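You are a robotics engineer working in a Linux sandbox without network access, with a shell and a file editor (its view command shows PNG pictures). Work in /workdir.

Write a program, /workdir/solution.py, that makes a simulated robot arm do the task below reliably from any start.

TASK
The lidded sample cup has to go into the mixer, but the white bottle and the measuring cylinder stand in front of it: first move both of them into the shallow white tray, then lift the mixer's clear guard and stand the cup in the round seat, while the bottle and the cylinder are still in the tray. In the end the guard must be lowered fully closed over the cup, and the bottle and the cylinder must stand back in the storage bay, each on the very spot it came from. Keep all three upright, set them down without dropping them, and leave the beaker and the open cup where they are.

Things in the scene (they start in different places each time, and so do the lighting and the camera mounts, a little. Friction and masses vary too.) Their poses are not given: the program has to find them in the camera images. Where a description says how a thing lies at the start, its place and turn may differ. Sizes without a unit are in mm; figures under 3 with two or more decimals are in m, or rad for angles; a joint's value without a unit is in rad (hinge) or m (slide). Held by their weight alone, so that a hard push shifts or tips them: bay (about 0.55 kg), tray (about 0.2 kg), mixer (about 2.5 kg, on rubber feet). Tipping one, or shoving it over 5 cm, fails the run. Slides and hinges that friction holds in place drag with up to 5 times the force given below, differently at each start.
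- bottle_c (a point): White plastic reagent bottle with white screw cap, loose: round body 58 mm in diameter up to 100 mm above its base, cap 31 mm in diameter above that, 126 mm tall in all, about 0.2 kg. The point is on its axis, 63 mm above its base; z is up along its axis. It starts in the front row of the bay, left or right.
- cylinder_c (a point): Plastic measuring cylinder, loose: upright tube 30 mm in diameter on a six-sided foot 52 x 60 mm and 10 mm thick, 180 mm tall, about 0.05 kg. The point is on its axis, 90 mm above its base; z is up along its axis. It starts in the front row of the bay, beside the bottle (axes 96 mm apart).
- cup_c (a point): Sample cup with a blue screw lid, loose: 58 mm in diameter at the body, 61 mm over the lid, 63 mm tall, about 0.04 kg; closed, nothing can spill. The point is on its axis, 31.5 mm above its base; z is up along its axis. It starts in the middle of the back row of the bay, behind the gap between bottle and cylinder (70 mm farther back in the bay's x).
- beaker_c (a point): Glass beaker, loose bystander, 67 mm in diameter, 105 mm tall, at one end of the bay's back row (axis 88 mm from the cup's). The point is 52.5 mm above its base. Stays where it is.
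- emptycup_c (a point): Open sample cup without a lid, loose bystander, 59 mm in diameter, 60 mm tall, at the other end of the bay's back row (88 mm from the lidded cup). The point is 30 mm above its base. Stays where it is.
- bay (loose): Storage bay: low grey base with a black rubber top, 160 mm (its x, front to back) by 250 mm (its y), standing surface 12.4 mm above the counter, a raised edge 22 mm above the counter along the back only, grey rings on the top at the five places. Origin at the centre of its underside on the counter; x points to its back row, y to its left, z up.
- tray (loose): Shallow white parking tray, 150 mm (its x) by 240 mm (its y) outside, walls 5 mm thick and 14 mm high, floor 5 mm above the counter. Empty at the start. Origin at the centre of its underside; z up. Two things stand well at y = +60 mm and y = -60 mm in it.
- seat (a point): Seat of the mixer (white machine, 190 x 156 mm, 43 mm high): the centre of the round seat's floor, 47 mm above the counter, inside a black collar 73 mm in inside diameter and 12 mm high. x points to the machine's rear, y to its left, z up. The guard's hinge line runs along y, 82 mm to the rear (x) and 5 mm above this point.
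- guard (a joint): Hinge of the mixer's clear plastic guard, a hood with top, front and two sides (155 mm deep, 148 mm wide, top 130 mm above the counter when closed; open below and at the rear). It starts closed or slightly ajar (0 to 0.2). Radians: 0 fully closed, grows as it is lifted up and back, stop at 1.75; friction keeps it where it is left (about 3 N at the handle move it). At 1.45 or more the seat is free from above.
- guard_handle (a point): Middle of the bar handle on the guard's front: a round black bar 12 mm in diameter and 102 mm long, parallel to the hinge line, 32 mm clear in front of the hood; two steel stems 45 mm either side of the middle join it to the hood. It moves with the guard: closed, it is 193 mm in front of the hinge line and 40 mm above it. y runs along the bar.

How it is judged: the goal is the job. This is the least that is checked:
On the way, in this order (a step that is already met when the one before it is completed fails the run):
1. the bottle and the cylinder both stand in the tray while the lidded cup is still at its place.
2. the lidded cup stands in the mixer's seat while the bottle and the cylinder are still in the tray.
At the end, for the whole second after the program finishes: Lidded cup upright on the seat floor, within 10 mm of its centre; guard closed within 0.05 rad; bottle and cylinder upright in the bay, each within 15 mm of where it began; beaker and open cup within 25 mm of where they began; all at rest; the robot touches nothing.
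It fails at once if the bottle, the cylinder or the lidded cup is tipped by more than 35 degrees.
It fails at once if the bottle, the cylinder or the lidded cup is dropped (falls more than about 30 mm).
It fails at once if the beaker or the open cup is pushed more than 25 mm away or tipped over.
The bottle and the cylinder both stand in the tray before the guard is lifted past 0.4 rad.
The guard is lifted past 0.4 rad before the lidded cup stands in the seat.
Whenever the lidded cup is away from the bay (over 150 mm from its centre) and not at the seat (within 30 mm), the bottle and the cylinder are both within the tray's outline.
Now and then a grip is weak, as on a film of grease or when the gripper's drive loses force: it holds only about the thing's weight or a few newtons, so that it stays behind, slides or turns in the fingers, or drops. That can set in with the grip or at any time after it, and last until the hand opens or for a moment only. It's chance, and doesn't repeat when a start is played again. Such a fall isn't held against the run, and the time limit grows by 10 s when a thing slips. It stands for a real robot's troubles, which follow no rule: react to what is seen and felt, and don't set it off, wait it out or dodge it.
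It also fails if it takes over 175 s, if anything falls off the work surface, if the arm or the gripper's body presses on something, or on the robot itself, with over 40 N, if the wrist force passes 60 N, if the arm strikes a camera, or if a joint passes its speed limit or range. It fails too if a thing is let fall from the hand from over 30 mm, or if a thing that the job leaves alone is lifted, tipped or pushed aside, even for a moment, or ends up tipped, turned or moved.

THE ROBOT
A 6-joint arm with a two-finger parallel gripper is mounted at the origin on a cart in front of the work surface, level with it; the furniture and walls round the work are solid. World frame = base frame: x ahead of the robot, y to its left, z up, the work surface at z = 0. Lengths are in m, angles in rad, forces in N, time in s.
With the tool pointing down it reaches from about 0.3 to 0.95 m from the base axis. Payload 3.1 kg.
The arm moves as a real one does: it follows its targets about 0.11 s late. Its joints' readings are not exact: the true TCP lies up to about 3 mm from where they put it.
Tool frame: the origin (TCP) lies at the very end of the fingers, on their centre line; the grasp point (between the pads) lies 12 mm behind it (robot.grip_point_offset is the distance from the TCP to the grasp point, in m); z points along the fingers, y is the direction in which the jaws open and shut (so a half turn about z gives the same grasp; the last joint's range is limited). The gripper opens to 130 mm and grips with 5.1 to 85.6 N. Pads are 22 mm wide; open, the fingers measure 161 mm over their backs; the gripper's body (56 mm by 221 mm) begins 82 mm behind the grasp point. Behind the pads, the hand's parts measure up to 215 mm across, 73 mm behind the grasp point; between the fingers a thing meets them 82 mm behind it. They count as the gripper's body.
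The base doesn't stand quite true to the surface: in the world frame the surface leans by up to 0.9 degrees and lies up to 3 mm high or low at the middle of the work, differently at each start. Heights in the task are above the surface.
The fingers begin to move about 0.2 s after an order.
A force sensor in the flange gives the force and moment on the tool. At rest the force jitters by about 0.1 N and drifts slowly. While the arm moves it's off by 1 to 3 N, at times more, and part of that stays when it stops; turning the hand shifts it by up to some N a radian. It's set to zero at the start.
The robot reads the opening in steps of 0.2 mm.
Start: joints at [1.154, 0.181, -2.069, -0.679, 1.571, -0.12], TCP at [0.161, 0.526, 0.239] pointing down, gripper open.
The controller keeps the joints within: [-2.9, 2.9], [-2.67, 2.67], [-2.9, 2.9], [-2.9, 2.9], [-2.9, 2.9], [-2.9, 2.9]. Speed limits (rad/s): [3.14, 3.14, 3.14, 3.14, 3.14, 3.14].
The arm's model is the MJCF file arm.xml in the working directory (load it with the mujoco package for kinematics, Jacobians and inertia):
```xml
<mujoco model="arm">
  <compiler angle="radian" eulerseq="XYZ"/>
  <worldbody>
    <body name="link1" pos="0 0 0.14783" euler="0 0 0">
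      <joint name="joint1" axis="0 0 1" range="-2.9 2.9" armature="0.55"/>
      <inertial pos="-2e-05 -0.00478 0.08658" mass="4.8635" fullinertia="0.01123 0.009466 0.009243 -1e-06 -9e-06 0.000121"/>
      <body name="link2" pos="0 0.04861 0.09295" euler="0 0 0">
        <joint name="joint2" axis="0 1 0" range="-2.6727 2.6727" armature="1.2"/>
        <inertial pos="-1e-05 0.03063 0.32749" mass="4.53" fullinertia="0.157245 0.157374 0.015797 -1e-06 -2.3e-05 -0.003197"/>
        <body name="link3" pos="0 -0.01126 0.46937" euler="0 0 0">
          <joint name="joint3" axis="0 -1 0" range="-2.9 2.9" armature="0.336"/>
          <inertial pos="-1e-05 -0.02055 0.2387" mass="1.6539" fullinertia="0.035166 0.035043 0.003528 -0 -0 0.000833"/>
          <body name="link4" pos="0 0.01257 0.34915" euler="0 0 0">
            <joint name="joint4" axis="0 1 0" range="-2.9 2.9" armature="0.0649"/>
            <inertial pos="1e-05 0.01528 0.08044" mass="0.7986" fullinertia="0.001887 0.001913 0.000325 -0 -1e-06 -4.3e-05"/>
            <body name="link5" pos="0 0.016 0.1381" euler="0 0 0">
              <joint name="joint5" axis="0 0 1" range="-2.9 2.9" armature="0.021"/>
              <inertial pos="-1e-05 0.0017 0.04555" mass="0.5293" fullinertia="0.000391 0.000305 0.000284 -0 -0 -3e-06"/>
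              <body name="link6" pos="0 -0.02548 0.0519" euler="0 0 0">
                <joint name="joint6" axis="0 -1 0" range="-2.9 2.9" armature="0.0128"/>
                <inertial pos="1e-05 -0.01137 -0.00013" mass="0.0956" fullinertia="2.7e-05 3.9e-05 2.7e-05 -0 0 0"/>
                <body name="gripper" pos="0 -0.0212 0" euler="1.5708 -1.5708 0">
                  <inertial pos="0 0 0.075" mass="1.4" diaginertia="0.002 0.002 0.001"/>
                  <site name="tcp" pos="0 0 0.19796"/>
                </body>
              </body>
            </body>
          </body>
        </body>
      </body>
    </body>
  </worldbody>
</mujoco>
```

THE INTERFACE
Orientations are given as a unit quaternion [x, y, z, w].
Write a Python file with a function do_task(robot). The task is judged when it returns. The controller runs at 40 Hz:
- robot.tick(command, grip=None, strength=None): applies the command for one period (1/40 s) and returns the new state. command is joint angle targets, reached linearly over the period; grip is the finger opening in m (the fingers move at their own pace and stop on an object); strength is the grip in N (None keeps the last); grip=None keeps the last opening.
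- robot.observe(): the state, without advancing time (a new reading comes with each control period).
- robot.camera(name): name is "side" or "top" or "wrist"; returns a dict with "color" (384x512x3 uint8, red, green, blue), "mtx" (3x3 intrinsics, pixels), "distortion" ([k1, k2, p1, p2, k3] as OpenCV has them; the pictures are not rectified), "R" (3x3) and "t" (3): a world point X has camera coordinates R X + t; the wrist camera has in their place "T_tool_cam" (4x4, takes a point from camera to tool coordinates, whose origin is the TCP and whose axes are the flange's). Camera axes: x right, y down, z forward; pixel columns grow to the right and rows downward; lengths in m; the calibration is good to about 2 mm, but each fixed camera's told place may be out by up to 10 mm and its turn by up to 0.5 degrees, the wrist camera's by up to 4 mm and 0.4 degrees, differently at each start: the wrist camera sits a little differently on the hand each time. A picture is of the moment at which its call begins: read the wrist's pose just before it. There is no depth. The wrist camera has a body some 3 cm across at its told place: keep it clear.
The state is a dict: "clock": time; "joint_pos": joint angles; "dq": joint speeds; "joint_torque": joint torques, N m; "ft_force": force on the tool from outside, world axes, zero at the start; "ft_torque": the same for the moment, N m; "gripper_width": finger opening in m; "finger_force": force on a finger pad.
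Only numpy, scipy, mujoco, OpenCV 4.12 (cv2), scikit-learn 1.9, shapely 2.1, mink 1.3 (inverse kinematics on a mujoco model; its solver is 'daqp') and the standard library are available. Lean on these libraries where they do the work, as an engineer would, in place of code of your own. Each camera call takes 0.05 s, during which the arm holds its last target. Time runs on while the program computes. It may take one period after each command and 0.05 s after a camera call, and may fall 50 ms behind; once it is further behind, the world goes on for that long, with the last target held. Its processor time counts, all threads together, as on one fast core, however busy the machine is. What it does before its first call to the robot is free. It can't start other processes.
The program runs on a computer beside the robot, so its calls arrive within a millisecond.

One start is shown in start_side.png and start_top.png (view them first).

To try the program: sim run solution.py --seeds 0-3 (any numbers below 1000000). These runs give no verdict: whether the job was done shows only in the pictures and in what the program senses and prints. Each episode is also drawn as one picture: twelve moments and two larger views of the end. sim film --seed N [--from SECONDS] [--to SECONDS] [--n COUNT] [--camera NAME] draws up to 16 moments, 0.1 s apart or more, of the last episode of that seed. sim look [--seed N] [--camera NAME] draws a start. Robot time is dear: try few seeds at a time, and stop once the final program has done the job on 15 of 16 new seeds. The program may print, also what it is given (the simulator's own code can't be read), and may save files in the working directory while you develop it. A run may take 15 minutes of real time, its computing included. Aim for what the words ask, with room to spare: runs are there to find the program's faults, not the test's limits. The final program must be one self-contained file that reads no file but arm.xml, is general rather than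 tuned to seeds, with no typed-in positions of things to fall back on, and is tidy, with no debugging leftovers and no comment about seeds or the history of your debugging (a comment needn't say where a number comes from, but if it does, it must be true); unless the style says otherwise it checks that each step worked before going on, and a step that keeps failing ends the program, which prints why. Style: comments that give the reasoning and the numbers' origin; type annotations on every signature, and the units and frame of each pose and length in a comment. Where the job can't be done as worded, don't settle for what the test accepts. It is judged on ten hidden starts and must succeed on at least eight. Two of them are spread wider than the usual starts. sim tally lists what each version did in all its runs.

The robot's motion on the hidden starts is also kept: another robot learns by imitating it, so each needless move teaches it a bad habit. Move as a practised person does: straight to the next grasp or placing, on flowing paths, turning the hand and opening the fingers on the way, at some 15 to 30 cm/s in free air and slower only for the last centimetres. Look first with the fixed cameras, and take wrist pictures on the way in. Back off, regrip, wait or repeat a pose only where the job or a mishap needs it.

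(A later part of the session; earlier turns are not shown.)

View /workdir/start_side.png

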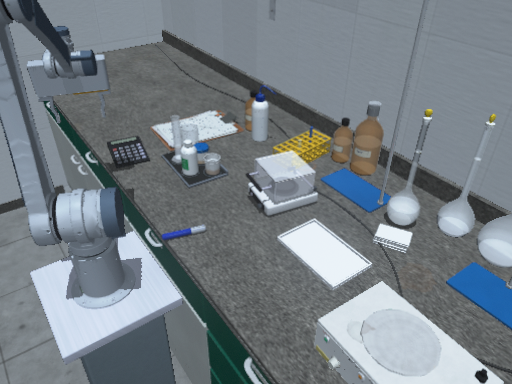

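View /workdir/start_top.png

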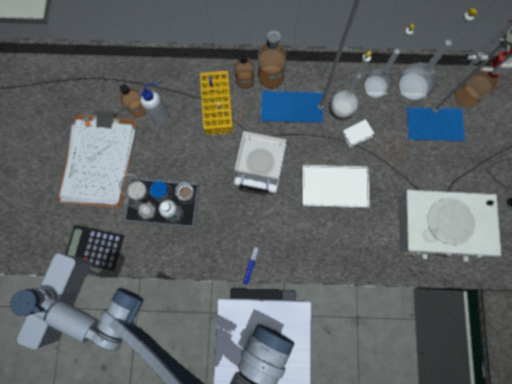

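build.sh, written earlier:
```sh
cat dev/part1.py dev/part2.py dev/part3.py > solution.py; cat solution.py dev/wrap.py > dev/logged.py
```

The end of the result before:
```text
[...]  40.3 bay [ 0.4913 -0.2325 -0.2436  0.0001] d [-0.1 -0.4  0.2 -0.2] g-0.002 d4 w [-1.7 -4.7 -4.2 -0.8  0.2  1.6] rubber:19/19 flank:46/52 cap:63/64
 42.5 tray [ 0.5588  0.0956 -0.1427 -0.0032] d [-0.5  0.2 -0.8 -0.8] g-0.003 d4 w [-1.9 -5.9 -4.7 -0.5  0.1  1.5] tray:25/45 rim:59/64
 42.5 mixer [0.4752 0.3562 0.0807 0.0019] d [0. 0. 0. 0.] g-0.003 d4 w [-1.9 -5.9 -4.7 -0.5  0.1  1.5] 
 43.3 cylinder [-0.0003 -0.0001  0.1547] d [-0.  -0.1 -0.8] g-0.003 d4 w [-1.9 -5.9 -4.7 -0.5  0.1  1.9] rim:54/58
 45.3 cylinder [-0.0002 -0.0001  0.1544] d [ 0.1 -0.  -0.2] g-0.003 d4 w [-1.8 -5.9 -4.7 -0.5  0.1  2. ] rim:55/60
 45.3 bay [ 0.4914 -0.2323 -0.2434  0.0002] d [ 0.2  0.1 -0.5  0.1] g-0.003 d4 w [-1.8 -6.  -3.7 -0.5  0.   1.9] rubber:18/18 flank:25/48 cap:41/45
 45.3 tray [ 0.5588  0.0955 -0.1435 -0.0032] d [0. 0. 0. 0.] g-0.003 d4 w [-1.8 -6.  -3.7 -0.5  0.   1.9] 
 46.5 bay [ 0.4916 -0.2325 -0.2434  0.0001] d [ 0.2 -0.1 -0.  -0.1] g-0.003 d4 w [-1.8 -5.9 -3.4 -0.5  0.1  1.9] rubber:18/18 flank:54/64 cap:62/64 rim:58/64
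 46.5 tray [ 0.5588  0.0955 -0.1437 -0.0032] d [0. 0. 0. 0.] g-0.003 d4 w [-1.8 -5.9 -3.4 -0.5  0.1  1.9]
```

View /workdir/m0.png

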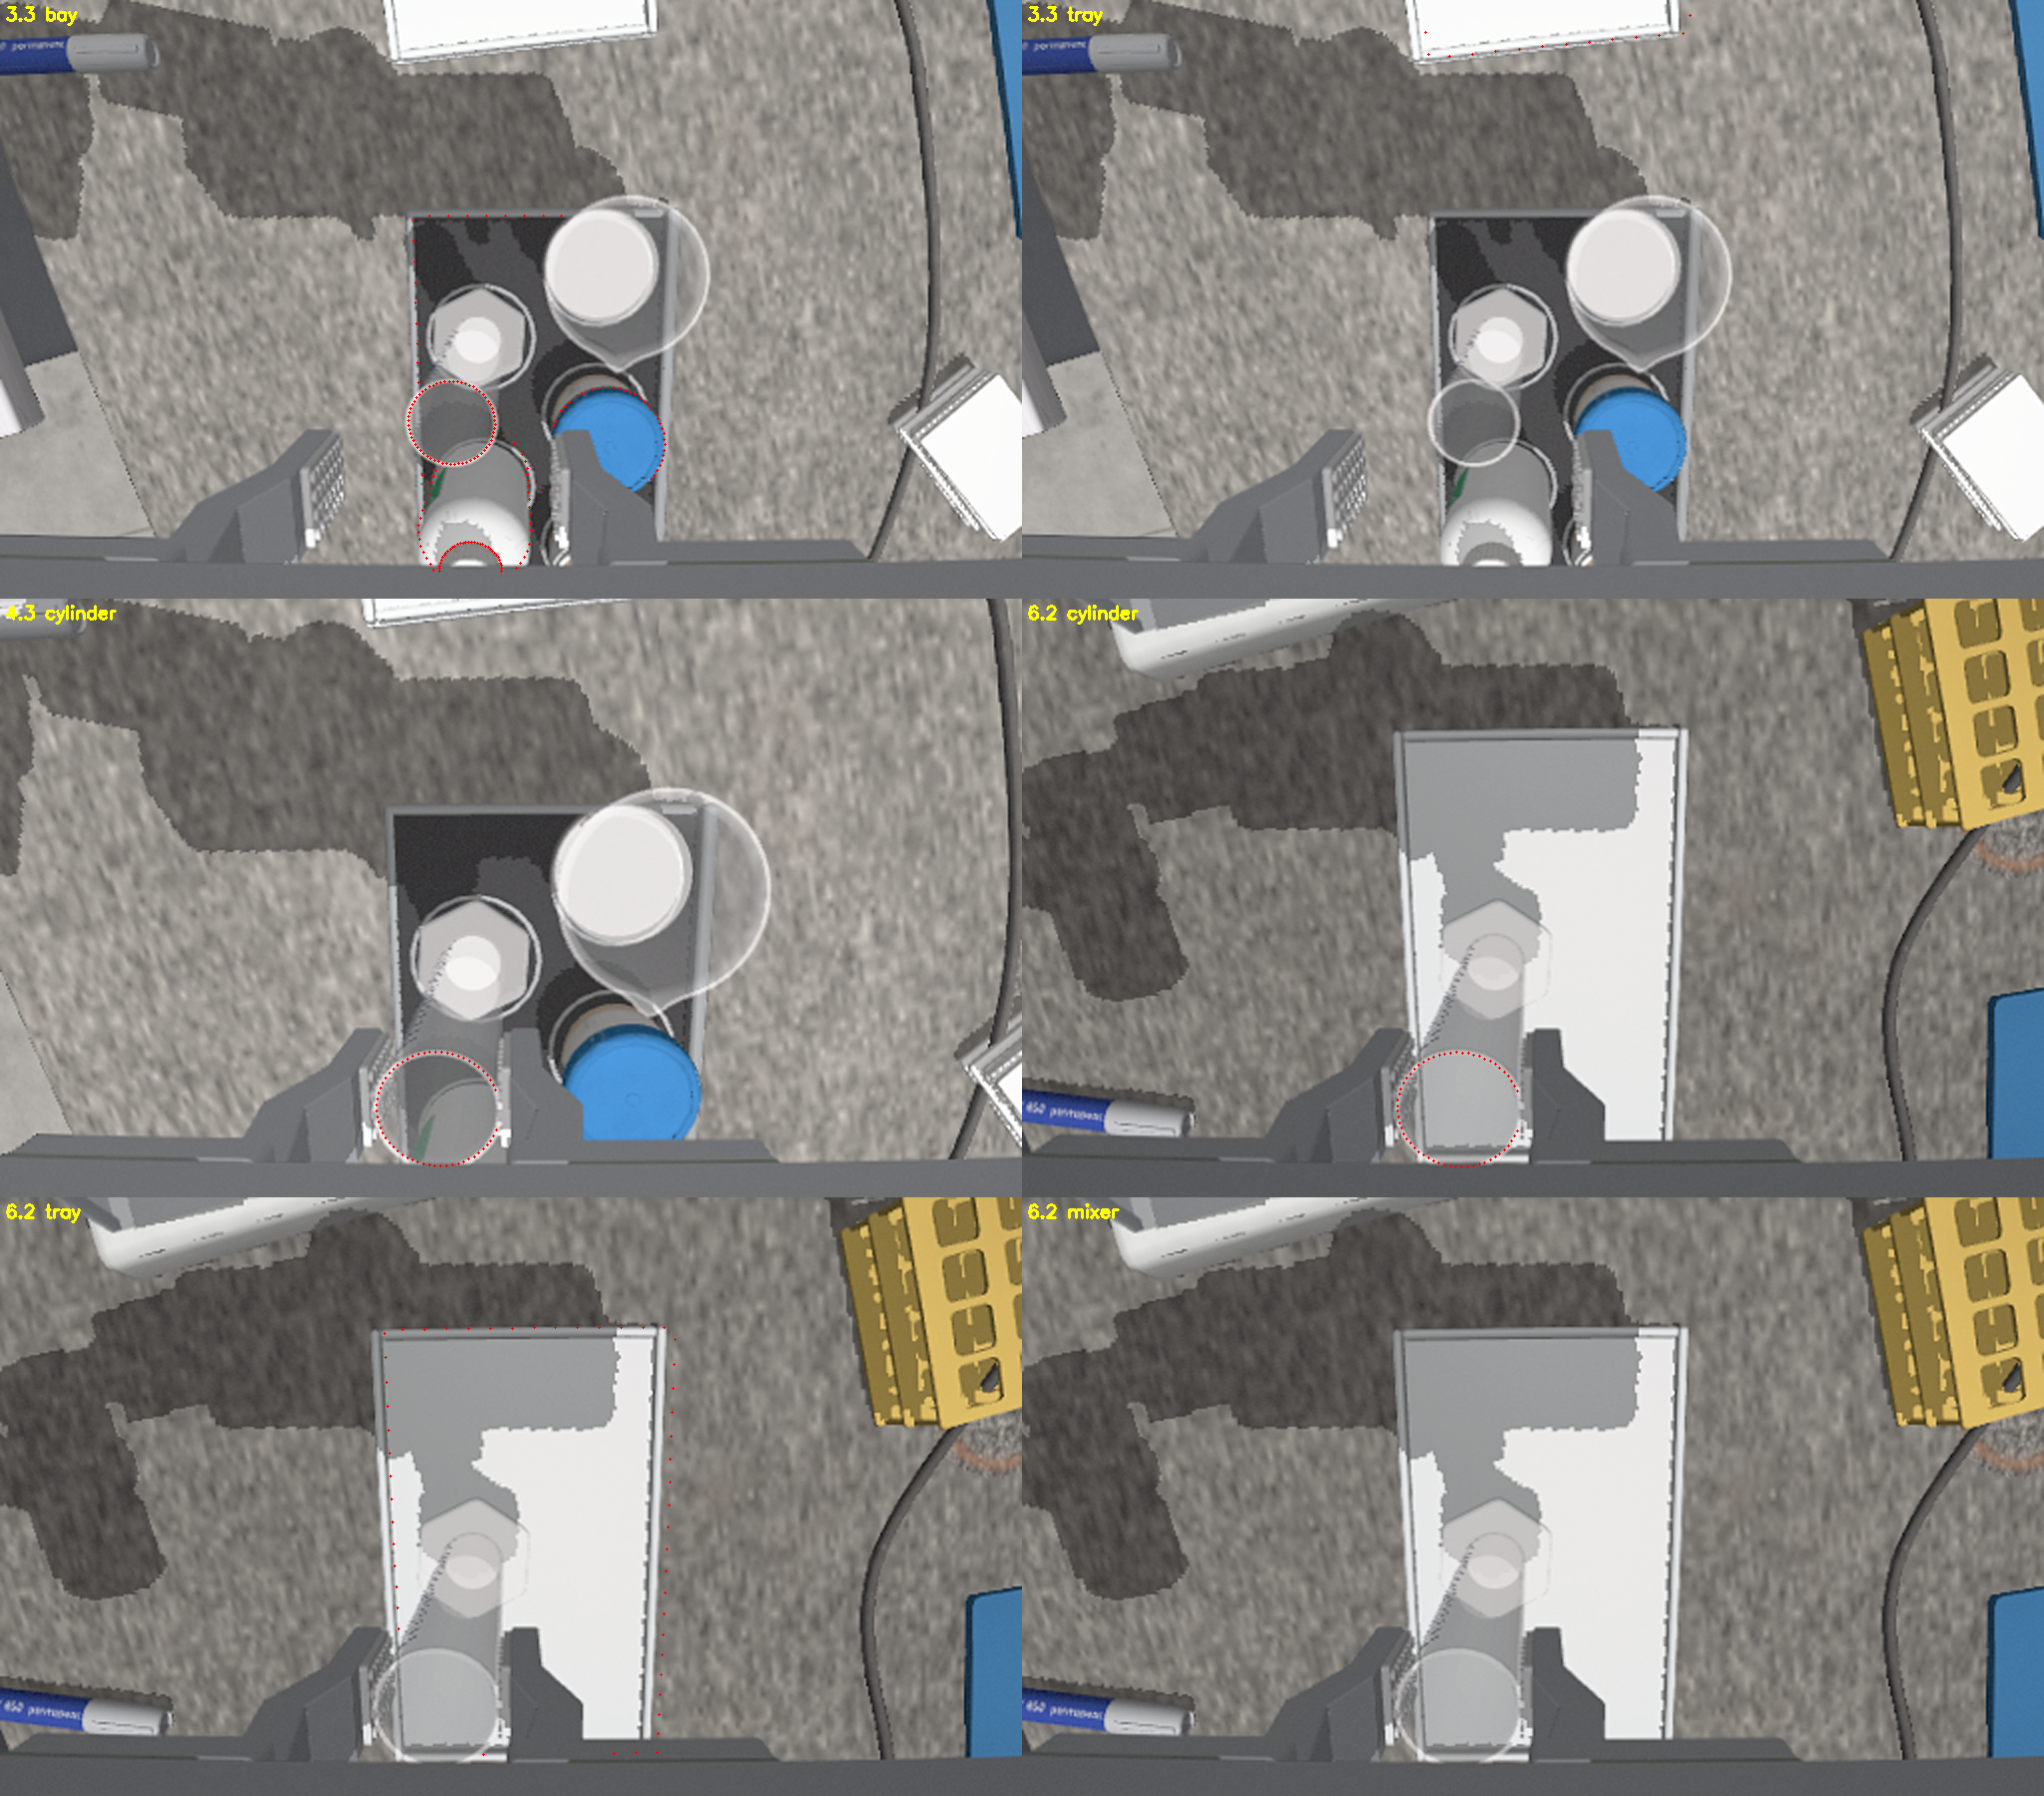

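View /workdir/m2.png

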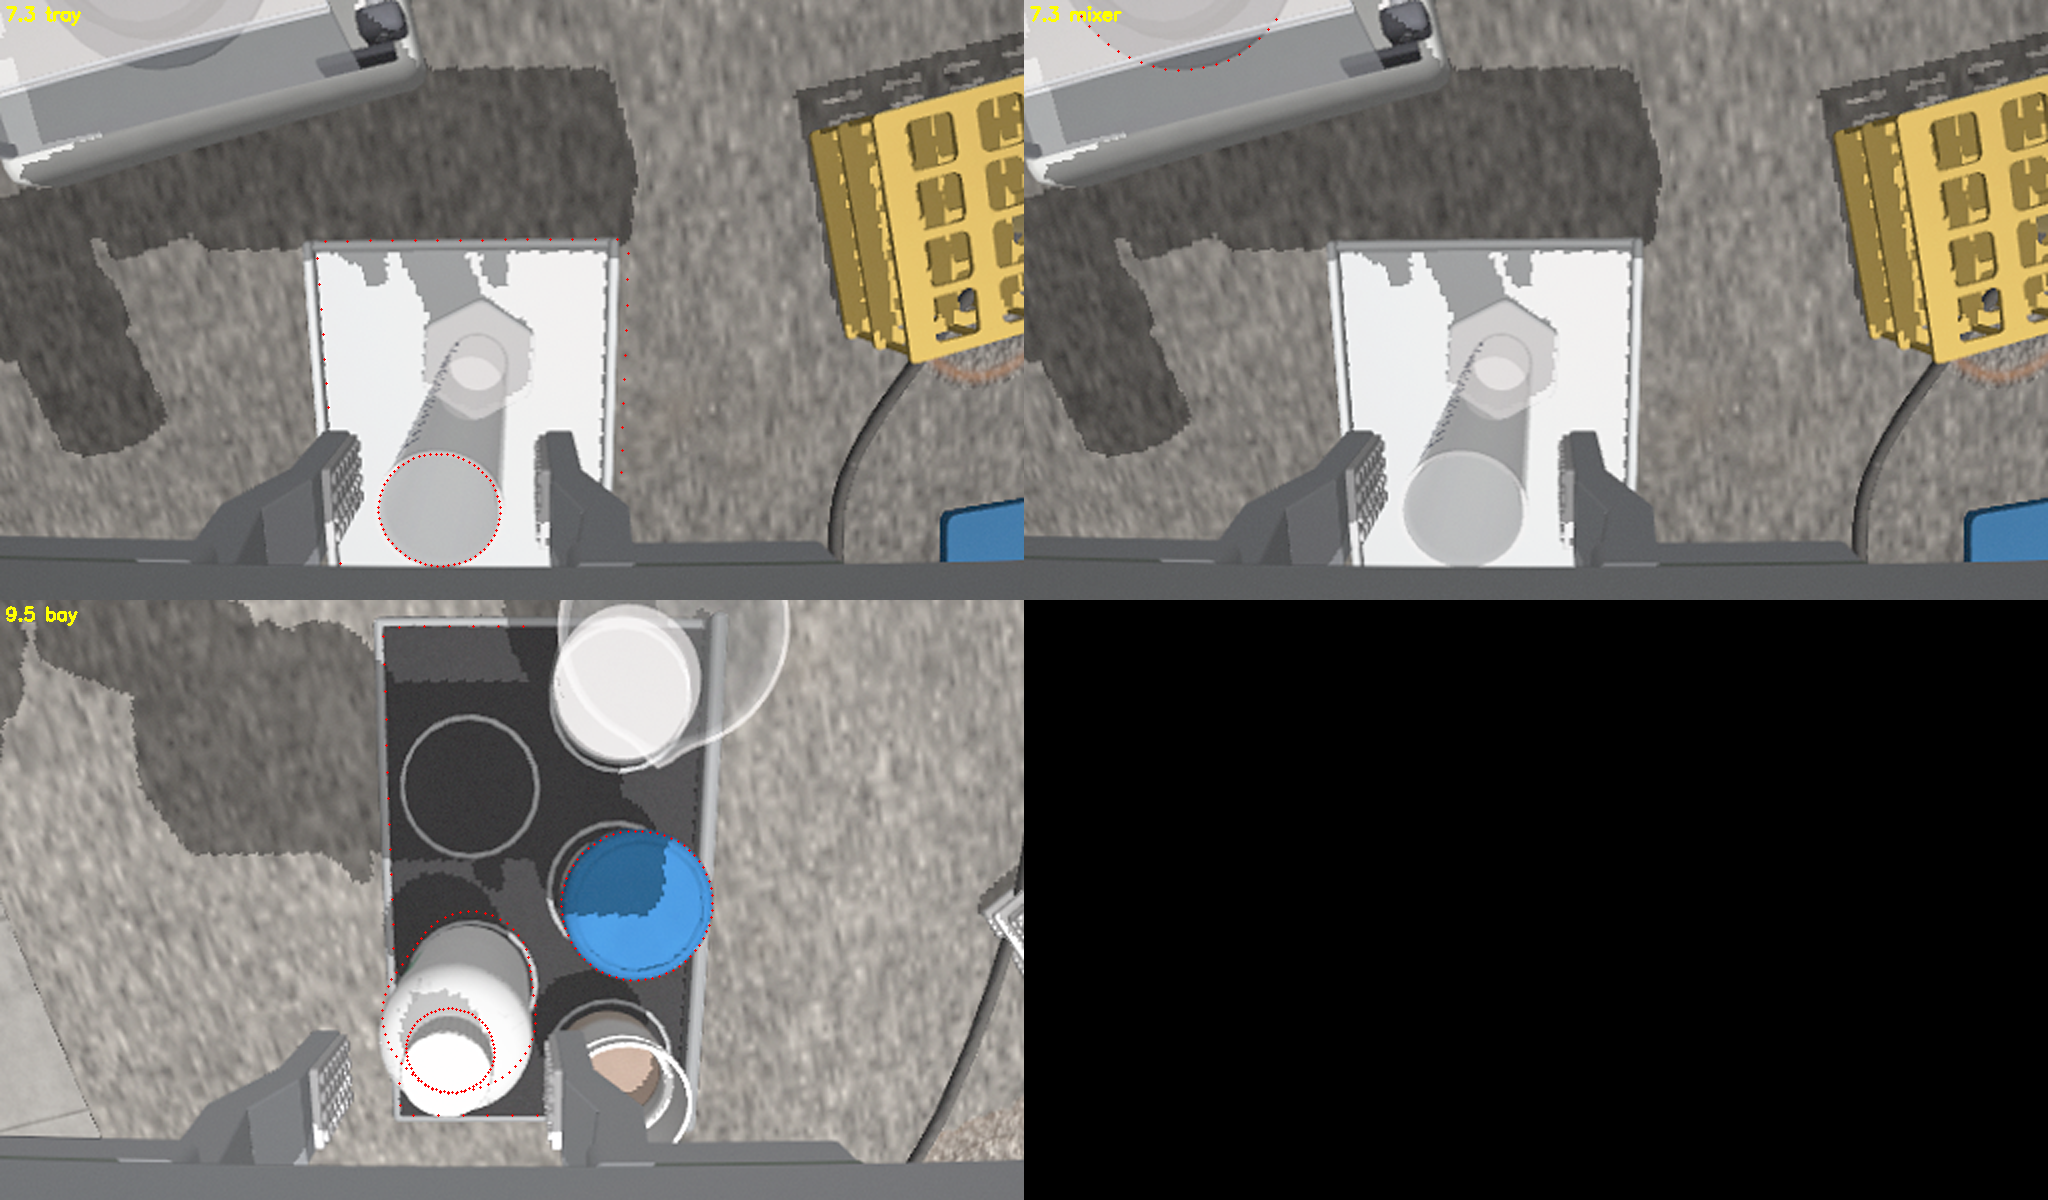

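```bash
cd /workdir && sh dev/build.sh; wc solution.py; cat dev/part1.py
```

```bash
cd /workdir && cat dev/part2.py
```

```bash
cd /workdir && cat dev/part3.py; cat dev/wrap.py
```

```text
 1214  8608 68083 solution.py
"""Put the lidded cup into the mixer, parking the bottle and the cylinder in the tray meanwhile.

Units are m, rad, N and s throughout. "World" is the arm's base frame, "tool" the TCP frame; a
fixture's or vessel's own frame is the one the task describes, with its origin on the counter
(fixtures; for the mixer, straight below the seat) or at the centre of its base (vessels).

Seeing: one estimate (Scene) holds the poses of all things, the counter's lean and the errors of
the camera mounts. The top camera starts it; each wrist picture refines it by fitting the
outlines of the known shapes to the edges in the picture.
Moving: each move is the cheapest of a family of smooth curves that clears everything. Vessels
travel low, round the front of the fixtures, so that a weak grip costs only a short fall.
"""
from __future__ import annotations

from dataclasses import dataclass
from itertools import product
from typing import Any, Callable, Iterable, Optional, Sequence

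import cv2
import mink
import mujoco
import numpy as np
from scipy.interpolate import BSpline
from scipy.ndimage import gaussian_filter1d

Array = np.ndarray
cv2.setNumThreads(1)  # processor time is counted over all threads


class Failure(Exception):
    """A step that cannot be completed; the text says why."""


class Mishap(Exception):
    """Something went wrong that looking again and repeating the step may mend."""


# --------------------------------------------------------------------------------------------
# Known geometry. From the task's description unless marked "seen": those were measured in
# wrist pictures.
# --------------------------------------------------------------------------------------------
BAY_TOP, TRAY_FLOOR, SEAT_FLOOR = 0.0124, 0.005, 0.047  # standing heights above the counter, m
FRONT_ROW, BACK_ROW = -0.0355, 0.0345  # bay x of the rows (seen), m
FRONT_Y, BACK_Y, TRAY_Y = 0.048, 0.088, 0.060  # |y| of the places, bay or tray frame, m
HINGE = np.array([0.082, 0.0, SEAT_FLOOR + 0.005])  # mixer frame, m
HANDLE = np.array([-0.193, 0.0, 0.040])  # guard frame (origin on the hinge line), m
FIXTURES = ("bay", "tray", "mixer")
VESSELS = ("cylinder", "bottle", "cup")
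TOPS = {"cylinder": "rim", "bottle": "cap", "cup": "lid"}  # the shape of each that shows best from above


def rigid(turn: Sequence[float] = (0, 0, 0), shift: Sequence[float] = (0, 0, 0)) -> Array:
    """4x4 transform from a rotation vector (rad) and a translation (m), both in the parent frame."""
    pose = np.eye(4)
    pose[:3, :3] = cv2.Rodrigues(np.array(turn, float))[0]
    pose[:3, 3] = shift
    return pose


def apply(pose: Array, points: Array) -> Array:
    """Points (..., 3; m) taken from a frame to its parent by the 4x4 pose."""
    return points @ pose[:3, :3].T + pose[:3, 3]


def box(xs: Sequence[float], ys: Sequence[float], zs: Sequence[float]) -> Array:
    """Corners of a box (or of a flat rectangle, given one z), m."""
    return np.array(list(product(xs, ys, zs)), float)


def rings(*levels: tuple[float, float], at: tuple[float, float] = (0.0, 0.0)) -> Array:
    """Vertices of an upright round body from its (radius, height) levels, axis at `at`, m."""
    turn = np.linspace(0, 2 * np.pi, 48, endpoint=False)
    return np.vstack([np.c_[at[0] + r * np.cos(turn), at[1] + r * np.sin(turn), np.full(48, z)]
                      for r, z in levels])


@dataclass(frozen=True)
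class Shape:
    """A convex part of a thing, and how its outline shows in a picture."""
    name: str
    body: str
    vertices: Array  # body frame, m
    look: str = ""  # inside is "bright", "dark", "blue" or "either"; a thin bright "line"; or unused
    contrast: float = 0.15  # relative step in brightness that counts as a clear edge
    hides: bool = True  # whether outlines behind it are lost
    lowest: float = -1.0  # body z below which its outline is not to be trusted, m


BAR = rings((0.006, -0.051), (0.006, 0.051))[:, [0, 2, 1]] + HANDLE
SHAPES = (
    Shape("rubber", "bay", box((-0.0745, 0.0745), (-0.12, 0.12), (BAY_TOP,)), "dark", 0.3, False),
    Shape("back edge", "bay", box((0.072, 0.082), (-0.125, 0.125), (0.012, 0.022))),
    Shape("left bystander", "bay", rings((0.034, 0.012), (0.038, 0.118), at=(BACK_ROW, BACK_Y))),
    Shape("right bystander", "bay", rings((0.034, 0.012), (0.038, 0.118), at=(BACK_ROW, -BACK_Y))),
    Shape("tray", "tray", box((-0.0745, 0.0745), (-0.119, 0.119), (0.0, 0.014)), "bright", 0.25, False),
    Shape("seat", "mixer", rings((0.0522, 0.045)), "dark", 0.05, False),
    Shape("hood", "guard", box((-0.155, -0.011), (-0.074, 0.074), (0.0, 0.078)), "bright", 0.2, False, 0.04),
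    Shape("bar", "guard", BAR, "dark", 0.25),
    Shape("lid", "cup", rings((0.03, 0.051), (0.03, 0.063)), "blue", 0.25),
    Shape("cup", "cup", rings((0.026, 0.0), (0.029, 0.05))),
    Shape("flank", "bottle", rings((0.029, 0.003), (0.029, 0.088), (0.015, 0.125)), "either", 0.25),
    Shape("cap", "bottle", rings((0.0142, 0.126)), "either", 0.08, False),
    Shape("rim", "cylinder", rings((0.0151, 0.1805)), "line", 0.06, False),
    Shape("tube", "cylinder", rings((0.015, 0.01), (0.015, 0.178))),
    Shape("foot", "cylinder", rings((0.03, 0.0), (0.03, 0.01))),
)


# --------------------------------------------------------------------------------------------
# Seeing
# --------------------------------------------------------------------------------------------
class Picture:
    """One camera picture with what is known of the camera's pose when it was taken."""

    def __init__(self, shot: dict, tool: Optional[Array] = None, rate: Optional[Array] = None,
                 opening: float = 0.0) -> None:
        """For the wrist camera: the 4x4 `tool` pose in the world (m), its `rate` of change (per s)
        and the `opening` of the fingers (m)."""
        self.color = shot["color"]
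        self.matrix, self.distortion = np.array(shot["mtx"]), np.array(shot["distortion"], float)
        self.tool, self.rate, self.opening = tool, rate, opening
        if tool is None:
            self.camera = "top"
            to_camera = np.eye(4)
            to_camera[:3, :3], to_camera[:3, 3] = shot["R"], shot["t"]
            self.told = np.linalg.inv(to_camera)  # camera pose in the world, m
        else:
            self.camera = "wrist"
            self.told = np.array(shot["T_tool_cam"])  # camera pose in the tool frame, m
        red, green, blue = cv2.split(cv2.GaussianBlur(self.color.astype(np.float32), (0, 0), 0.7))
        self.grey = (red + green + blue) / 3
        self.blue = (blue - red) / (blue + red + 20)  # a ratio, so that shadows hardly change it

    def pixels(self, points: Array) -> Array:
        """Pixels (..., 2) of points (..., 3) in the camera frame, m."""
        flat = points[..., :2] / np.maximum(points[..., 2:], 0.02)
        # Capped beyond the picture's corners, where the radial polynomial would fold back.
        r2 = np.minimum((flat ** 2).sum(-1, keepdims=True), 1.5)
        k1, k2, _, _, k3 = self.distortion
        flat = flat * (1 + r2 * (k1 + r2 * (k2 + r2 * k3)))
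        return flat * np.diag(self.matrix)[:2] + self.matrix[:2, 2]

    def behind_hand(self, points: Array) -> Array:
        """Which of the points (n, 3; camera frame, m) the gripper hides."""
        if self.tool is None:
            return np.zeros(len(points), bool)
        # Boxes in the tool frame (seen), m: the body, then each finger's tip, its root and its slide.
        inner = self.opening / 2
        boxes = [[(-0.03, -0.11, -0.15), (0.03, 0.11, -0.109)]]
        for side in (-1, 1):
            boxes += [[(-0.012, side * (inner + 0.001), -0.028), (0.012, side * (inner + 0.012), 0.001)],
                      [(-0.012, side * (inner + 0.003), -0.085), (0.012, side * (inner + 0.02), -0.028)],
                      [(-0.019, side * (inner + 0.003), -0.109), (0.019, side * (inner + 0.05), -0.085)]]
        rays = points @ self.told[:3, :3].T + 1e-9
        crossings = (np.array(boxes) - self.told[:3, 3]) / rays[:, None, None]
        enter, leave = crossings.min(2).max(-1), crossings.max(2).min(-1)
        return (enter < np.minimum(leave, 1)).any(1)


def sample(image: Array, pixels: Array) -> Array:
    """Interpolated values of a one-channel image at pixels (n, ..., 2)."""
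    grid = pixels.reshape(len(pixels), -1, 2).astype(np.float32)
    values = cv2.remap(image, grid, None, cv2.INTER_LINEAR, borderMode=cv2.BORDER_REPLICATE)
    return values.reshape(pixels.shape[:-1])


@dataclass
class Outline:
    """The visible points of one shape's outline in one picture."""
    shape: Shape
    points: Array  # (n, 3), body frame, m
    normals: Array  # (n, 2), unit vectors in the picture, pointing outwards

    def strength(self, picture: Picture, pixels: Array, gap: float | Array) -> Array:
        """How clearly the edge shows at pixels (n, k, 2), 1 being clear, from the picture's values
        `gap` pixels to either side (one figure, or one for each point)."""
        look = self.shape.look
        image = picture.blue if look == "blue" else picture.grey
        step = (self.normals * np.reshape(gap, (-1, 1)))[:, None]
        inside, outside = sample(image, pixels - step), sample(image, pixels + step)
        if look == "blue":
            return (inside - outside) / self.shape.contrast
        if look == "line":
            # Clear plastic shows as a bright line on a dark ground, but as a shade on a white one.
            beside = sample(image, pixels - 2 * step), sample(image, pixels + 2 * step)
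            ridge = sample(image, pixels) - (beside[0] + beside[1]) / 2 - np.abs(beside[0] - beside[1]) / 4
            return np.where(inside > 135, np.maximum(ridge, 0.7 * (outside - inside)) * 1.8, ridge) / 255 / self.shape.contrast
        rise = {"bright": inside - outside, "dark": outside - inside, "either": np.abs(inside - outside)}[look]
        rise = rise / ((inside + outside).mean(1, keepdims=True) / 2 + 10)
        return rise / self.shape.contrast


class Scene:
    """Gaussian estimate of everything unknown, updated by an iterated Kalman filter."""

    # Standard deviations before any picture (m, rad). The task's "up to" figures are taken as
    # about 1.5 sigma.
    PRIOR = {
        "wrist": [0.005] * 3 + [0.0027] * 3,  # mount error: turn, shift (camera frame)
        "top": [0.006] * 3 + [0.007] * 3,
        "shot": [0.0007] * 3 + [0.0005] * 3,  # the arm's own error, drawn anew for each picture
        "delay": [0.006],  # from the middle of the wrist camera's exposure to the call, s
        "counter": [0.003, 0.01, 0.01],  # world height 0.5 m ahead of the base, slopes in x and y
        "bay": [0.03, 0.03, 0.2, 0.001],  # world x, y, yaw, and height above the counter's plane
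        "tray": [0.03, 0.03, 0.2, 0.001],
        "mixer": [0.03, 0.03, 0.2, 0.001],
        "guard": [0.08],  # hinge angle
        "cylinder": [0.0] * 3,  # standing: world x, y, and height of its base above the counter;
        "bottle": [0.0] * 3,  # held: x, y, z of its base in the tool frame
        "cup": [0.0] * 3,
    }

    def __init__(self) -> None:
        ends = np.cumsum([len(v) for v in self.PRIOR.values()])
        self.slot = {k: np.arange(e - len(v), e) for (k, v), e in zip(self.PRIOR.items(), ends)}
        self.mean = np.zeros(ends[-1])
        self.cov = np.diag(np.concatenate(list(self.PRIOR.values())) ** 2 + 1e-12)
        self.mean[self.slot["delay"]] = 0.008
        self.held: Optional[str] = None

    def __getitem__(self, name: str) -> Array:
        return self.mean[self.slot[name]]

    def reset(self, name: str, value: Sequence[float], sigma: Sequence[float]) -> None:
        """Forget what was known of `name` and start from value +- sigma (as laid out in PRIOR)."""
        slot = self.slot[name]
        self.mean[slot] = value
        self.cov[slot, :] = self.cov[:, slot] = 0
        self.cov[slot, slot] = np.square(sigma) + 1e-12

    def loosen(self, name: str, sigma: Sequence[float]) -> None:
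        """Allow for `name` having changed by about sigma (as laid out in PRIOR)."""
        slot = self.slot[name]
        self.cov[slot, slot] += np.square(sigma)

    def stand_in_bay(self, vessel: str, x: float, y: float) -> None:
        """Put a vessel at (x, y) in the bay's frame (m), tied to the bay's estimate."""
        slot, bay = self.slot[vessel], self.slot["bay"]
        place = apply(self.pose("bay"), np.array([x, y, BAY_TOP]))
        arm = place[:2] - self["bay"][:2]
        link = np.eye(len(self.mean))
        link[slot] = 0
        link[np.ix_(slot, bay)] = [[1, 0, -arm[1], 0], [0, 1, arm[0], 0], [0, 0, 0, 1]]
        self.cov = link @ self.cov @ link.T
        self.mean[slot] = [*place[:2], BAY_TOP + self["bay"][3]]
        self.loosen(vessel, [0.003, 0.003, 0.0003])

    def on_counter(self, x: float, y: float, height: float, state: Optional[Array] = None) -> Array:
        """4x4 world pose of a frame square to the counter, `height` above it at world (x, y), m."""
        level, slope_x, slope_y = (self.mean if state is None else state)[self.slot["counter"]]
        z = level + slope_x * (x - 0.5) + slope_y * y
        return rigid((slope_y, -slope_x, 0), (x, y, z + height))

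    def pose(self, body: str, state: Optional[Array] = None) -> Array:
        """4x4 pose of a body in the world (of the held vessel: in the tool frame), m."""
        state = self.mean if state is None else state
        own = state[self.slot[body]]
        if body == "guard":
            return self.pose("mixer", state) @ rigid((0, own[0], 0), HINGE)
        if body == self.held:
            return rigid((0, np.pi, 0), own)
        if body in VESSELS:
            return self.on_counter(*own, state)
        return self.on_counter(own[0], own[1], own[3], state) @ rigid((0, 0, own[2]))

    def view(self, picture: Picture, body: Optional[str], state: Array) -> Array:
        """4x4 transform from a body's frame (None: the world) to the camera's, m."""
        error = state[self.slot[picture.camera]]
        camera = picture.told @ rigid(error[:3], error[3:])
        if picture.tool is not None and (body is None or body != self.held):
            error = state[self.slot["shot"]]
            tool = picture.tool - picture.rate * state[self.slot["delay"]]
            camera = tool @ camera @ rigid(error[:3], error[3:])
        to_camera = np.linalg.inv(camera)
        return to_camera if body is None else to_camera @ self.pose(body, state)

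    def outlines(self, picture: Picture, bodies: Iterable[str], state: Array) -> list[Outline]:
        """The outlines of the bodies' shapes, without the parts that something else covers."""
        views = {b: self.view(picture, b, state) for b in (*FIXTURES, "guard", *VESSELS)}
        world = np.linalg.inv(self.view(picture, None, state))
        rows, columns = picture.grey.shape
        hulls, covers = [], []
        for shape in SHAPES:
            seen = apply(views[shape.body], shape.vertices)
            pixels = picture.pixels(seen).astype(np.float32)
            order = cv2.convexHull(pixels, returnPoints=False)[:, 0]
            if shape.hides:
                covers.append((shape.body if shape.look or shape.body != "bay" else None,
                               apply(world, seen)[:, 2].max(), pixels[order]))
            # A held vessel may hang a little askew, which matters least at its top, near the pads.
            if shape.look and shape.body in bodies and (shape.body != self.held or shape.name in TOPS.values()):
                hulls.append((shape, np.r_[order, order[0]], pixels))
        # Which body covers each pixel, and up to what height; the tallest is painted last.
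        covers.sort(key=lambda cover: cover[1])
        painted = np.zeros((rows, columns), np.uint8)
        for label, (_, _, polygon) in enumerate(covers, 1):
            corners = np.clip(polygon, -4000, 4000).round().astype(np.int32)
            cv2.fillConvexPoly(painted, corners, label)
        painted = cv2.dilate(painted, np.ones((5, 5) if picture.camera == "wrist" else (3, 3)))
        tops = np.array([-np.inf] + [top for _, top, _ in covers])
        found = []
        for shape, order, pixels in hulls:
            along = np.r_[0, np.cumsum(np.linalg.norm(np.diff(pixels[order], axis=0), axis=1))]
            at = (np.arange(64) + 0.5) / 64 * along[-1]
            points, ahead = (np.stack([np.interp(s, along, c) for c in shape.vertices[order].T], 1)
                             for s in (at, at + 0.1))
            seen = apply(views[shape.body], points)
            here = picture.pixels(seen)
            tangent = picture.pixels(apply(views[shape.body], ahead)) - here
            normals = tangent[:, ::-1] * [1, -1] / (np.linalg.norm(tangent, axis=1)[:, None] + 1e-9)
            keep = (here > 5).all(1) & (here < [columns - 6, rows - 6]).all(1) & (seen[:, 2] > 0.05)
            cell = np.clip(here.round().astype(int), 0, [columns - 1, rows - 1])
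            label = painted[cell[:, 1], cell[:, 0]]
            own = np.array([False] + [body == shape.body for body, _, _ in covers])
            keep &= own[label] | (tops[label] < apply(world, seen)[:, 2])
            keep &= ~picture.behind_hand(seen) & (points[:, 2] > shape.lowest)
            if keep.sum() >= 8:
                found.append(Outline(shape, points[keep], normals[keep]))
        return found

    def depends_on(self, picture: Picture, body: str) -> Array:
        """Indices of the state that move a body in the picture."""
        names = [picture.camera, body]
        if body != self.held:
            names += ["counter"] + ["shot", "delay"] * (picture.camera == "wrist") + ["mixer"] * (body == "guard")
        return np.concatenate([self.slot[name] for name in names])

    def search(self, picture: Picture, bodies: Sequence[str], free: Array, offsets: Array,
               start: Optional[Array] = None) -> Array:
        """The state at which the outlines match best, trying `offsets` (k, len(free); m, rad) of the
        state's `free` entries. From the estimate, what is correlated with them moves along; from
        the `start` that another search has left, nothing else does."""
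        sureness = np.linalg.inv(self.cov[np.ix_(free, free)])
        gain = self.cov[:, free] @ sureness if start is None else np.eye(len(start))[:, free]
        start, size = self.mean if start is None else start, np.abs(offsets).max(0) / 2
        score = -0.5 * (offsets @ sureness * offsets).sum(1)
        for outline in self.outlines(picture, bodies, start):
            here, *moved = (picture.pixels(apply(self.view(picture, outline.shape.body, s), outline.points))
                            for s in (start, *(start + (gain * size).T)))
            rates = (np.stack(moved, 1) - here[:, None]) / size[:, None]
            score += np.clip(outline.strength(picture, here[:, None] + offsets @ rates, 1.5), 0, 1.5).sum(0)
        return start + gain @ offsets[score.argmax()]

    def fit(self, picture: Picture, bodies: Sequence[str], start: Optional[Array] = None,
            windows: Sequence[float] = (5, 3, 2)) -> Fit:
        """Fit the bodies' outlines to the picture, from `start`, seeking edges within `windows` pixels."""
        self.reset("shot", np.zeros(6), self.PRIOR["shot"])
        state = (self.mean if start is None else start).copy()
        prior = np.linalg.inv(self.cov)
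        outlines = self.outlines(picture, bodies, state)
        rates = []  # per outline: pixels along the normal per unit of each entry of the state
        for outline in outlines:
            used = self.depends_on(picture, outline.shape.body)
            views = np.array([self.view(picture, outline.shape.body, s)
                              for s in (state, *(state + 1e-5 * np.eye(len(state))[used]))])
            pixels = picture.pixels(outline.points @ views[:, :3, :3].transpose(0, 2, 1) + views[:, None, :3, 3])
            rates.append(np.zeros((len(outline.points), len(state))))
            rates[-1][:, used] = ((pixels[1:] - pixels[0]) * outline.normals).sum(-1).T / 1e-5
        information, matched = prior, {}
        for window in windows:
            steps = np.arange(-window - 0.5, window + 0.6, 0.5)
            information, pull = prior.copy(), prior @ (self.mean - state)
            for outline, rate in zip(outlines, rates):
                here = picture.pixels(apply(self.view(picture, outline.shape.body, state), outline.points))
                # Half the smear across the edge, in pixels, for an exposure of twice the delay.
                smear = np.abs(rate[:, self.slot["delay"][0]]) * max(self["delay"][0], 0.01)
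                across = here[:, None] + outline.normals[:, None] * steps[:, None]
                strength = outline.strength(picture, across, np.hypot(1, 0.7 * smear))
                inner = strength[:, 1:-1]
                peaks = (inner >= strength[:, :-2]) & (inner > strength[:, 2:])
                merit = peaks * np.minimum(inner, 2) * np.exp(-0.5 * (steps[1:-1] / window) ** 2)
                best = merit.argmax(1) + 1
                left, peak, right = (strength[np.arange(len(best)), best + k] for k in (-1, 0, 1))
                miss = steps[best] + 0.25 * np.clip((right - left) / (2 * peak - left - right + 1e-6), -1, 1)
                clear = (merit.max(1) > 0) & (peak > 0.5)
                # Neighbouring points share their errors, hence a sigma as wide as 1.5 pixels.
                weight = clear * np.minimum(peak, 1) / (1 + (miss / (0.4 * window)) ** 2) / (1.5 ** 2 + smear ** 2)
                information += rate.T @ (rate * weight[:, None])
                pull += rate.T @ (weight * miss)
                matched[outline.shape.name] = (int((clear & (np.abs(miss) < np.hypot(1.2, 0.6 * smear))).sum()), len(miss))
            state = state + np.linalg.solve(information, pull)
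        return Fit(state, np.linalg.inv(information), matched)

    def accept(self, fit: Fit) -> None:
        """Take a fit's result as the new estimate."""
        self.mean, self.cov = fit.state, (fit.cov + fit.cov.T) / 2


@dataclass
class Fit:
    """Result of fitting outlines to one picture."""
    state: Array
    cov: Array
    matched: dict[str, tuple[int, int]]  # per shape: points that lie on an edge, points in view

    @property
    def in_view(self) -> int:
        """Number of outline points in view."""
        return sum(count[1] for count in self.matched.values())

    def share(self, *shapes: str) -> float:
        """Share of the shapes' visible points that lie on an edge (of all shapes, if none is named)."""
        counts = [count for name, count in self.matched.items() if name in shapes or not shapes]
        return sum(c[0] for c in counts) / max(sum(c[1] for c in counts), 16)


def grid(*axes: tuple[float, float]) -> Array:
    """All combinations of offsets from -reach to +reach, for (reach, step) on each axis."""
    ticks = [np.arange(-round(reach / step), round(reach / step) + 1) * step for reach, step in axes]
    return np.stack(np.meshgrid(*ticks, indexing="ij"), -1).reshape(-1, len(axes))


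PLAN_CELL = 0.004  # cell of the plan view, about one pixel of the top camera, m
PLAN_X = np.arange(0.2, 0.95, PLAN_CELL)  # the counter within the arm's reach, world, m
PLAN_Y = np.arange(-0.72, 0.72, PLAN_CELL)


def plan_view(scene: Scene, picture: Picture, image: Array, height: float) -> Array:
    """A channel of the top picture resampled on the level plane at `height` (m); rows run along x."""
    points = np.stack([*np.meshgrid(PLAN_X, PLAN_Y, indexing="ij"), np.full((len(PLAN_X), len(PLAN_Y)), height)], -1)
    return sample(image, picture.pixels(apply(scene.view(picture, None, scene.mean), points)))


def peaks(score: Array, count: int) -> list[tuple[float, int, int]]:
    """Value, row and column of a plan view's highest maxima that lie at least 6 cm apart."""
    found = []
    for _ in range(count):
        _, value, _, (column, row) = cv2.minMaxLoc(score)
        cv2.circle(score, (column, row), 15, -10.0, -1)
        found.append((value, row, column))
    return found


def bright_rectangles(plan: Array, depth: float, width: float) -> list[Array]:
    """World (x, y, yaw; m, rad) of the depth x width (m) patches that best outshine their surroundings
    on all four sides, which the larger white things on the counter cannot do. The best comes first."""
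    rows, columns = round(depth / PLAN_CELL), round(width / PLAN_CELL)
    size, yaws, scores = (plan.shape[1], plan.shape[0] + 100), np.arange(-42, 43, 6), []
    for degrees in yaws:
        warp = cv2.getRotationMatrix2D((plan.shape[1] / 2, plan.shape[0] / 2), -float(degrees), 1)
        warp[1, 2] += 50
        turned = cv2.warpAffine(plan, warp, size, borderMode=cv2.BORDER_REPLICATE)
        steps = []
        for axis, half, strip in ((0, rows // 2, (columns - 4, 3)), (1, columns // 2, (3, rows - 4))):
            mean = cv2.blur(turned, strip)
            steps += [np.roll(mean, s * (half - 3), axis) - np.roll(mean, s * (half + 3), axis) for s in (-1, 1)]
        scores.append(cv2.warpAffine(np.min(steps, 0) + 0.25 * np.mean(steps, 0), warp, plan.shape[::-1],
                                     flags=cv2.WARP_INVERSE_MAP | cv2.INTER_LINEAR))
    scores = np.array(scores)
    return [np.array([PLAN_X[row], PLAN_Y[column], np.radians(yaws[scores[:, row, column].argmax()])])
            for _, row, column in peaks(scores.max(0), 5)]


def bay_candidates(scene: Scene, picture: Picture) -> list[Array]:
    """World (x, y, yaw; m, rad) of lid-sized blue discs on black rectangles. The best comes first."""
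    blue = plan_view(scene, picture, picture.blue, BAY_TOP + 0.063)
    discs = cv2.blur(blue, (11, 11)) - 1.5 * cv2.blur(blue, (27, 27))
    to_camera = scene.view(picture, None, scene.mean)
    # Points just within and just beyond the bay's front and side edges, bay frame, m.
    across, along = np.linspace(-0.11, 0.11, 23), np.linspace(-0.068, 0.0, 7)
    inside, outside = (np.vstack([box((-0.08 - out,), across, (BAY_TOP,)),
                                  box(along, (-0.125 - out, 0.125 + out), (BAY_TOP,))]) for out in (-0.011, 0.007))
    yaws = np.radians(np.arange(-70, 70, 1.5))
    turns = np.array([rigid((0, 0, yaw))[:3, :3].T for yaw in yaws])
    found = []
    for blueness, row, column in peaks(discs, 12):
        centres = [PLAN_X[row], PLAN_Y[column], 0] - BACK_ROW * turns[:, :1]
        dark, light = (np.log(sample(picture.grey, picture.pixels(apply(to_camera, p @ turns + centres))) + 5)
                       for p in (inside, outside))
        score = np.clip(light - dark, -0.3, 0.8).mean(1) * max(blueness, 0)
        found.append((score.max(), np.array([*centres[score.argmax(), 0, :2], yaws[score.argmax()]])))
    return [place for _, place in sorted(found, key=lambda item: -item[0])[:5]]


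def stock_bay(scene: Scene, picture: Picture) -> None:
    """Stand the three vessels at their places in the bay, the bottle on the side the top picture shows."""
    # The bottle's shoulder is opaque white; at that height the other place shows only clear tube.
    to_camera = scene.view(picture, "bay", scene.mean)
    shoulders = [rings((0.01, 0.115), (0.02, 0.11), at=(FRONT_ROW, side * FRONT_Y)) for side in (1, -1)]
    left, right = (sample(picture.grey, picture.pixels(apply(to_camera, s))).mean() for s in shoulders)
    side = 1 if left > right else -1
    scene.stand_in_bay("bottle", FRONT_ROW, side * FRONT_Y)
    scene.stand_in_bay("cylinder", FRONT_ROW, -side * FRONT_Y)
    scene.stand_in_bay("cup", BACK_ROW, 0.0)


def survey(scene: Scene, picture: Picture) -> None:
    """Start the estimate from the top picture: each fixture is the candidate that its outline fits."""
    brightness = np.log(picture.grey + 5)
    candidates = {
        ("bay", "cup"): bay_candidates(scene, picture),
        ("tray",): bright_rectangles(plan_view(scene, picture, brightness, 0.014), 0.15, 0.24),
        # Housing and hood together, as they show on a plane at the hood's mid height.
        ("mixer", "guard"): bright_rectangles(plan_view(scene, picture, brightness, 0.09), 0.195, 0.16)}
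    scene.reset("guard", [0.1], Scene.PRIOR["guard"])
    for bodies, places in candidates.items():
        fixture, fits = bodies[0], []
        for place in places:
            scene.reset(fixture, [*place, 0], Scene.PRIOR[fixture])
            if fixture == "bay":
                stock_bay(scene, picture)
            start = scene.search(picture, bodies, scene.slot[fixture][:3], grid((0.02, 0.004), (0.016, 0.004), (0.09, 0.03)))
            fits.append(scene.fit(picture, bodies, start, (2, 1.5, 1.5)))
            if fits[-1].share() > 0.75:
                break
        best = max(fits, key=Fit.share)
        if best.share() < 0.5:
            raise Failure(f"the top camera does not show the {fixture}")
        scene.accept(best)
        # A pixel is 3.5 mm here and the picture is soft, so the fit is less sure than it reckons.
        scene.loosen(fixture, [0.004, 0.004, 0.015, 0])
    scene.loosen("guard", [0.05])
    stock_bay(scene, picture)
```

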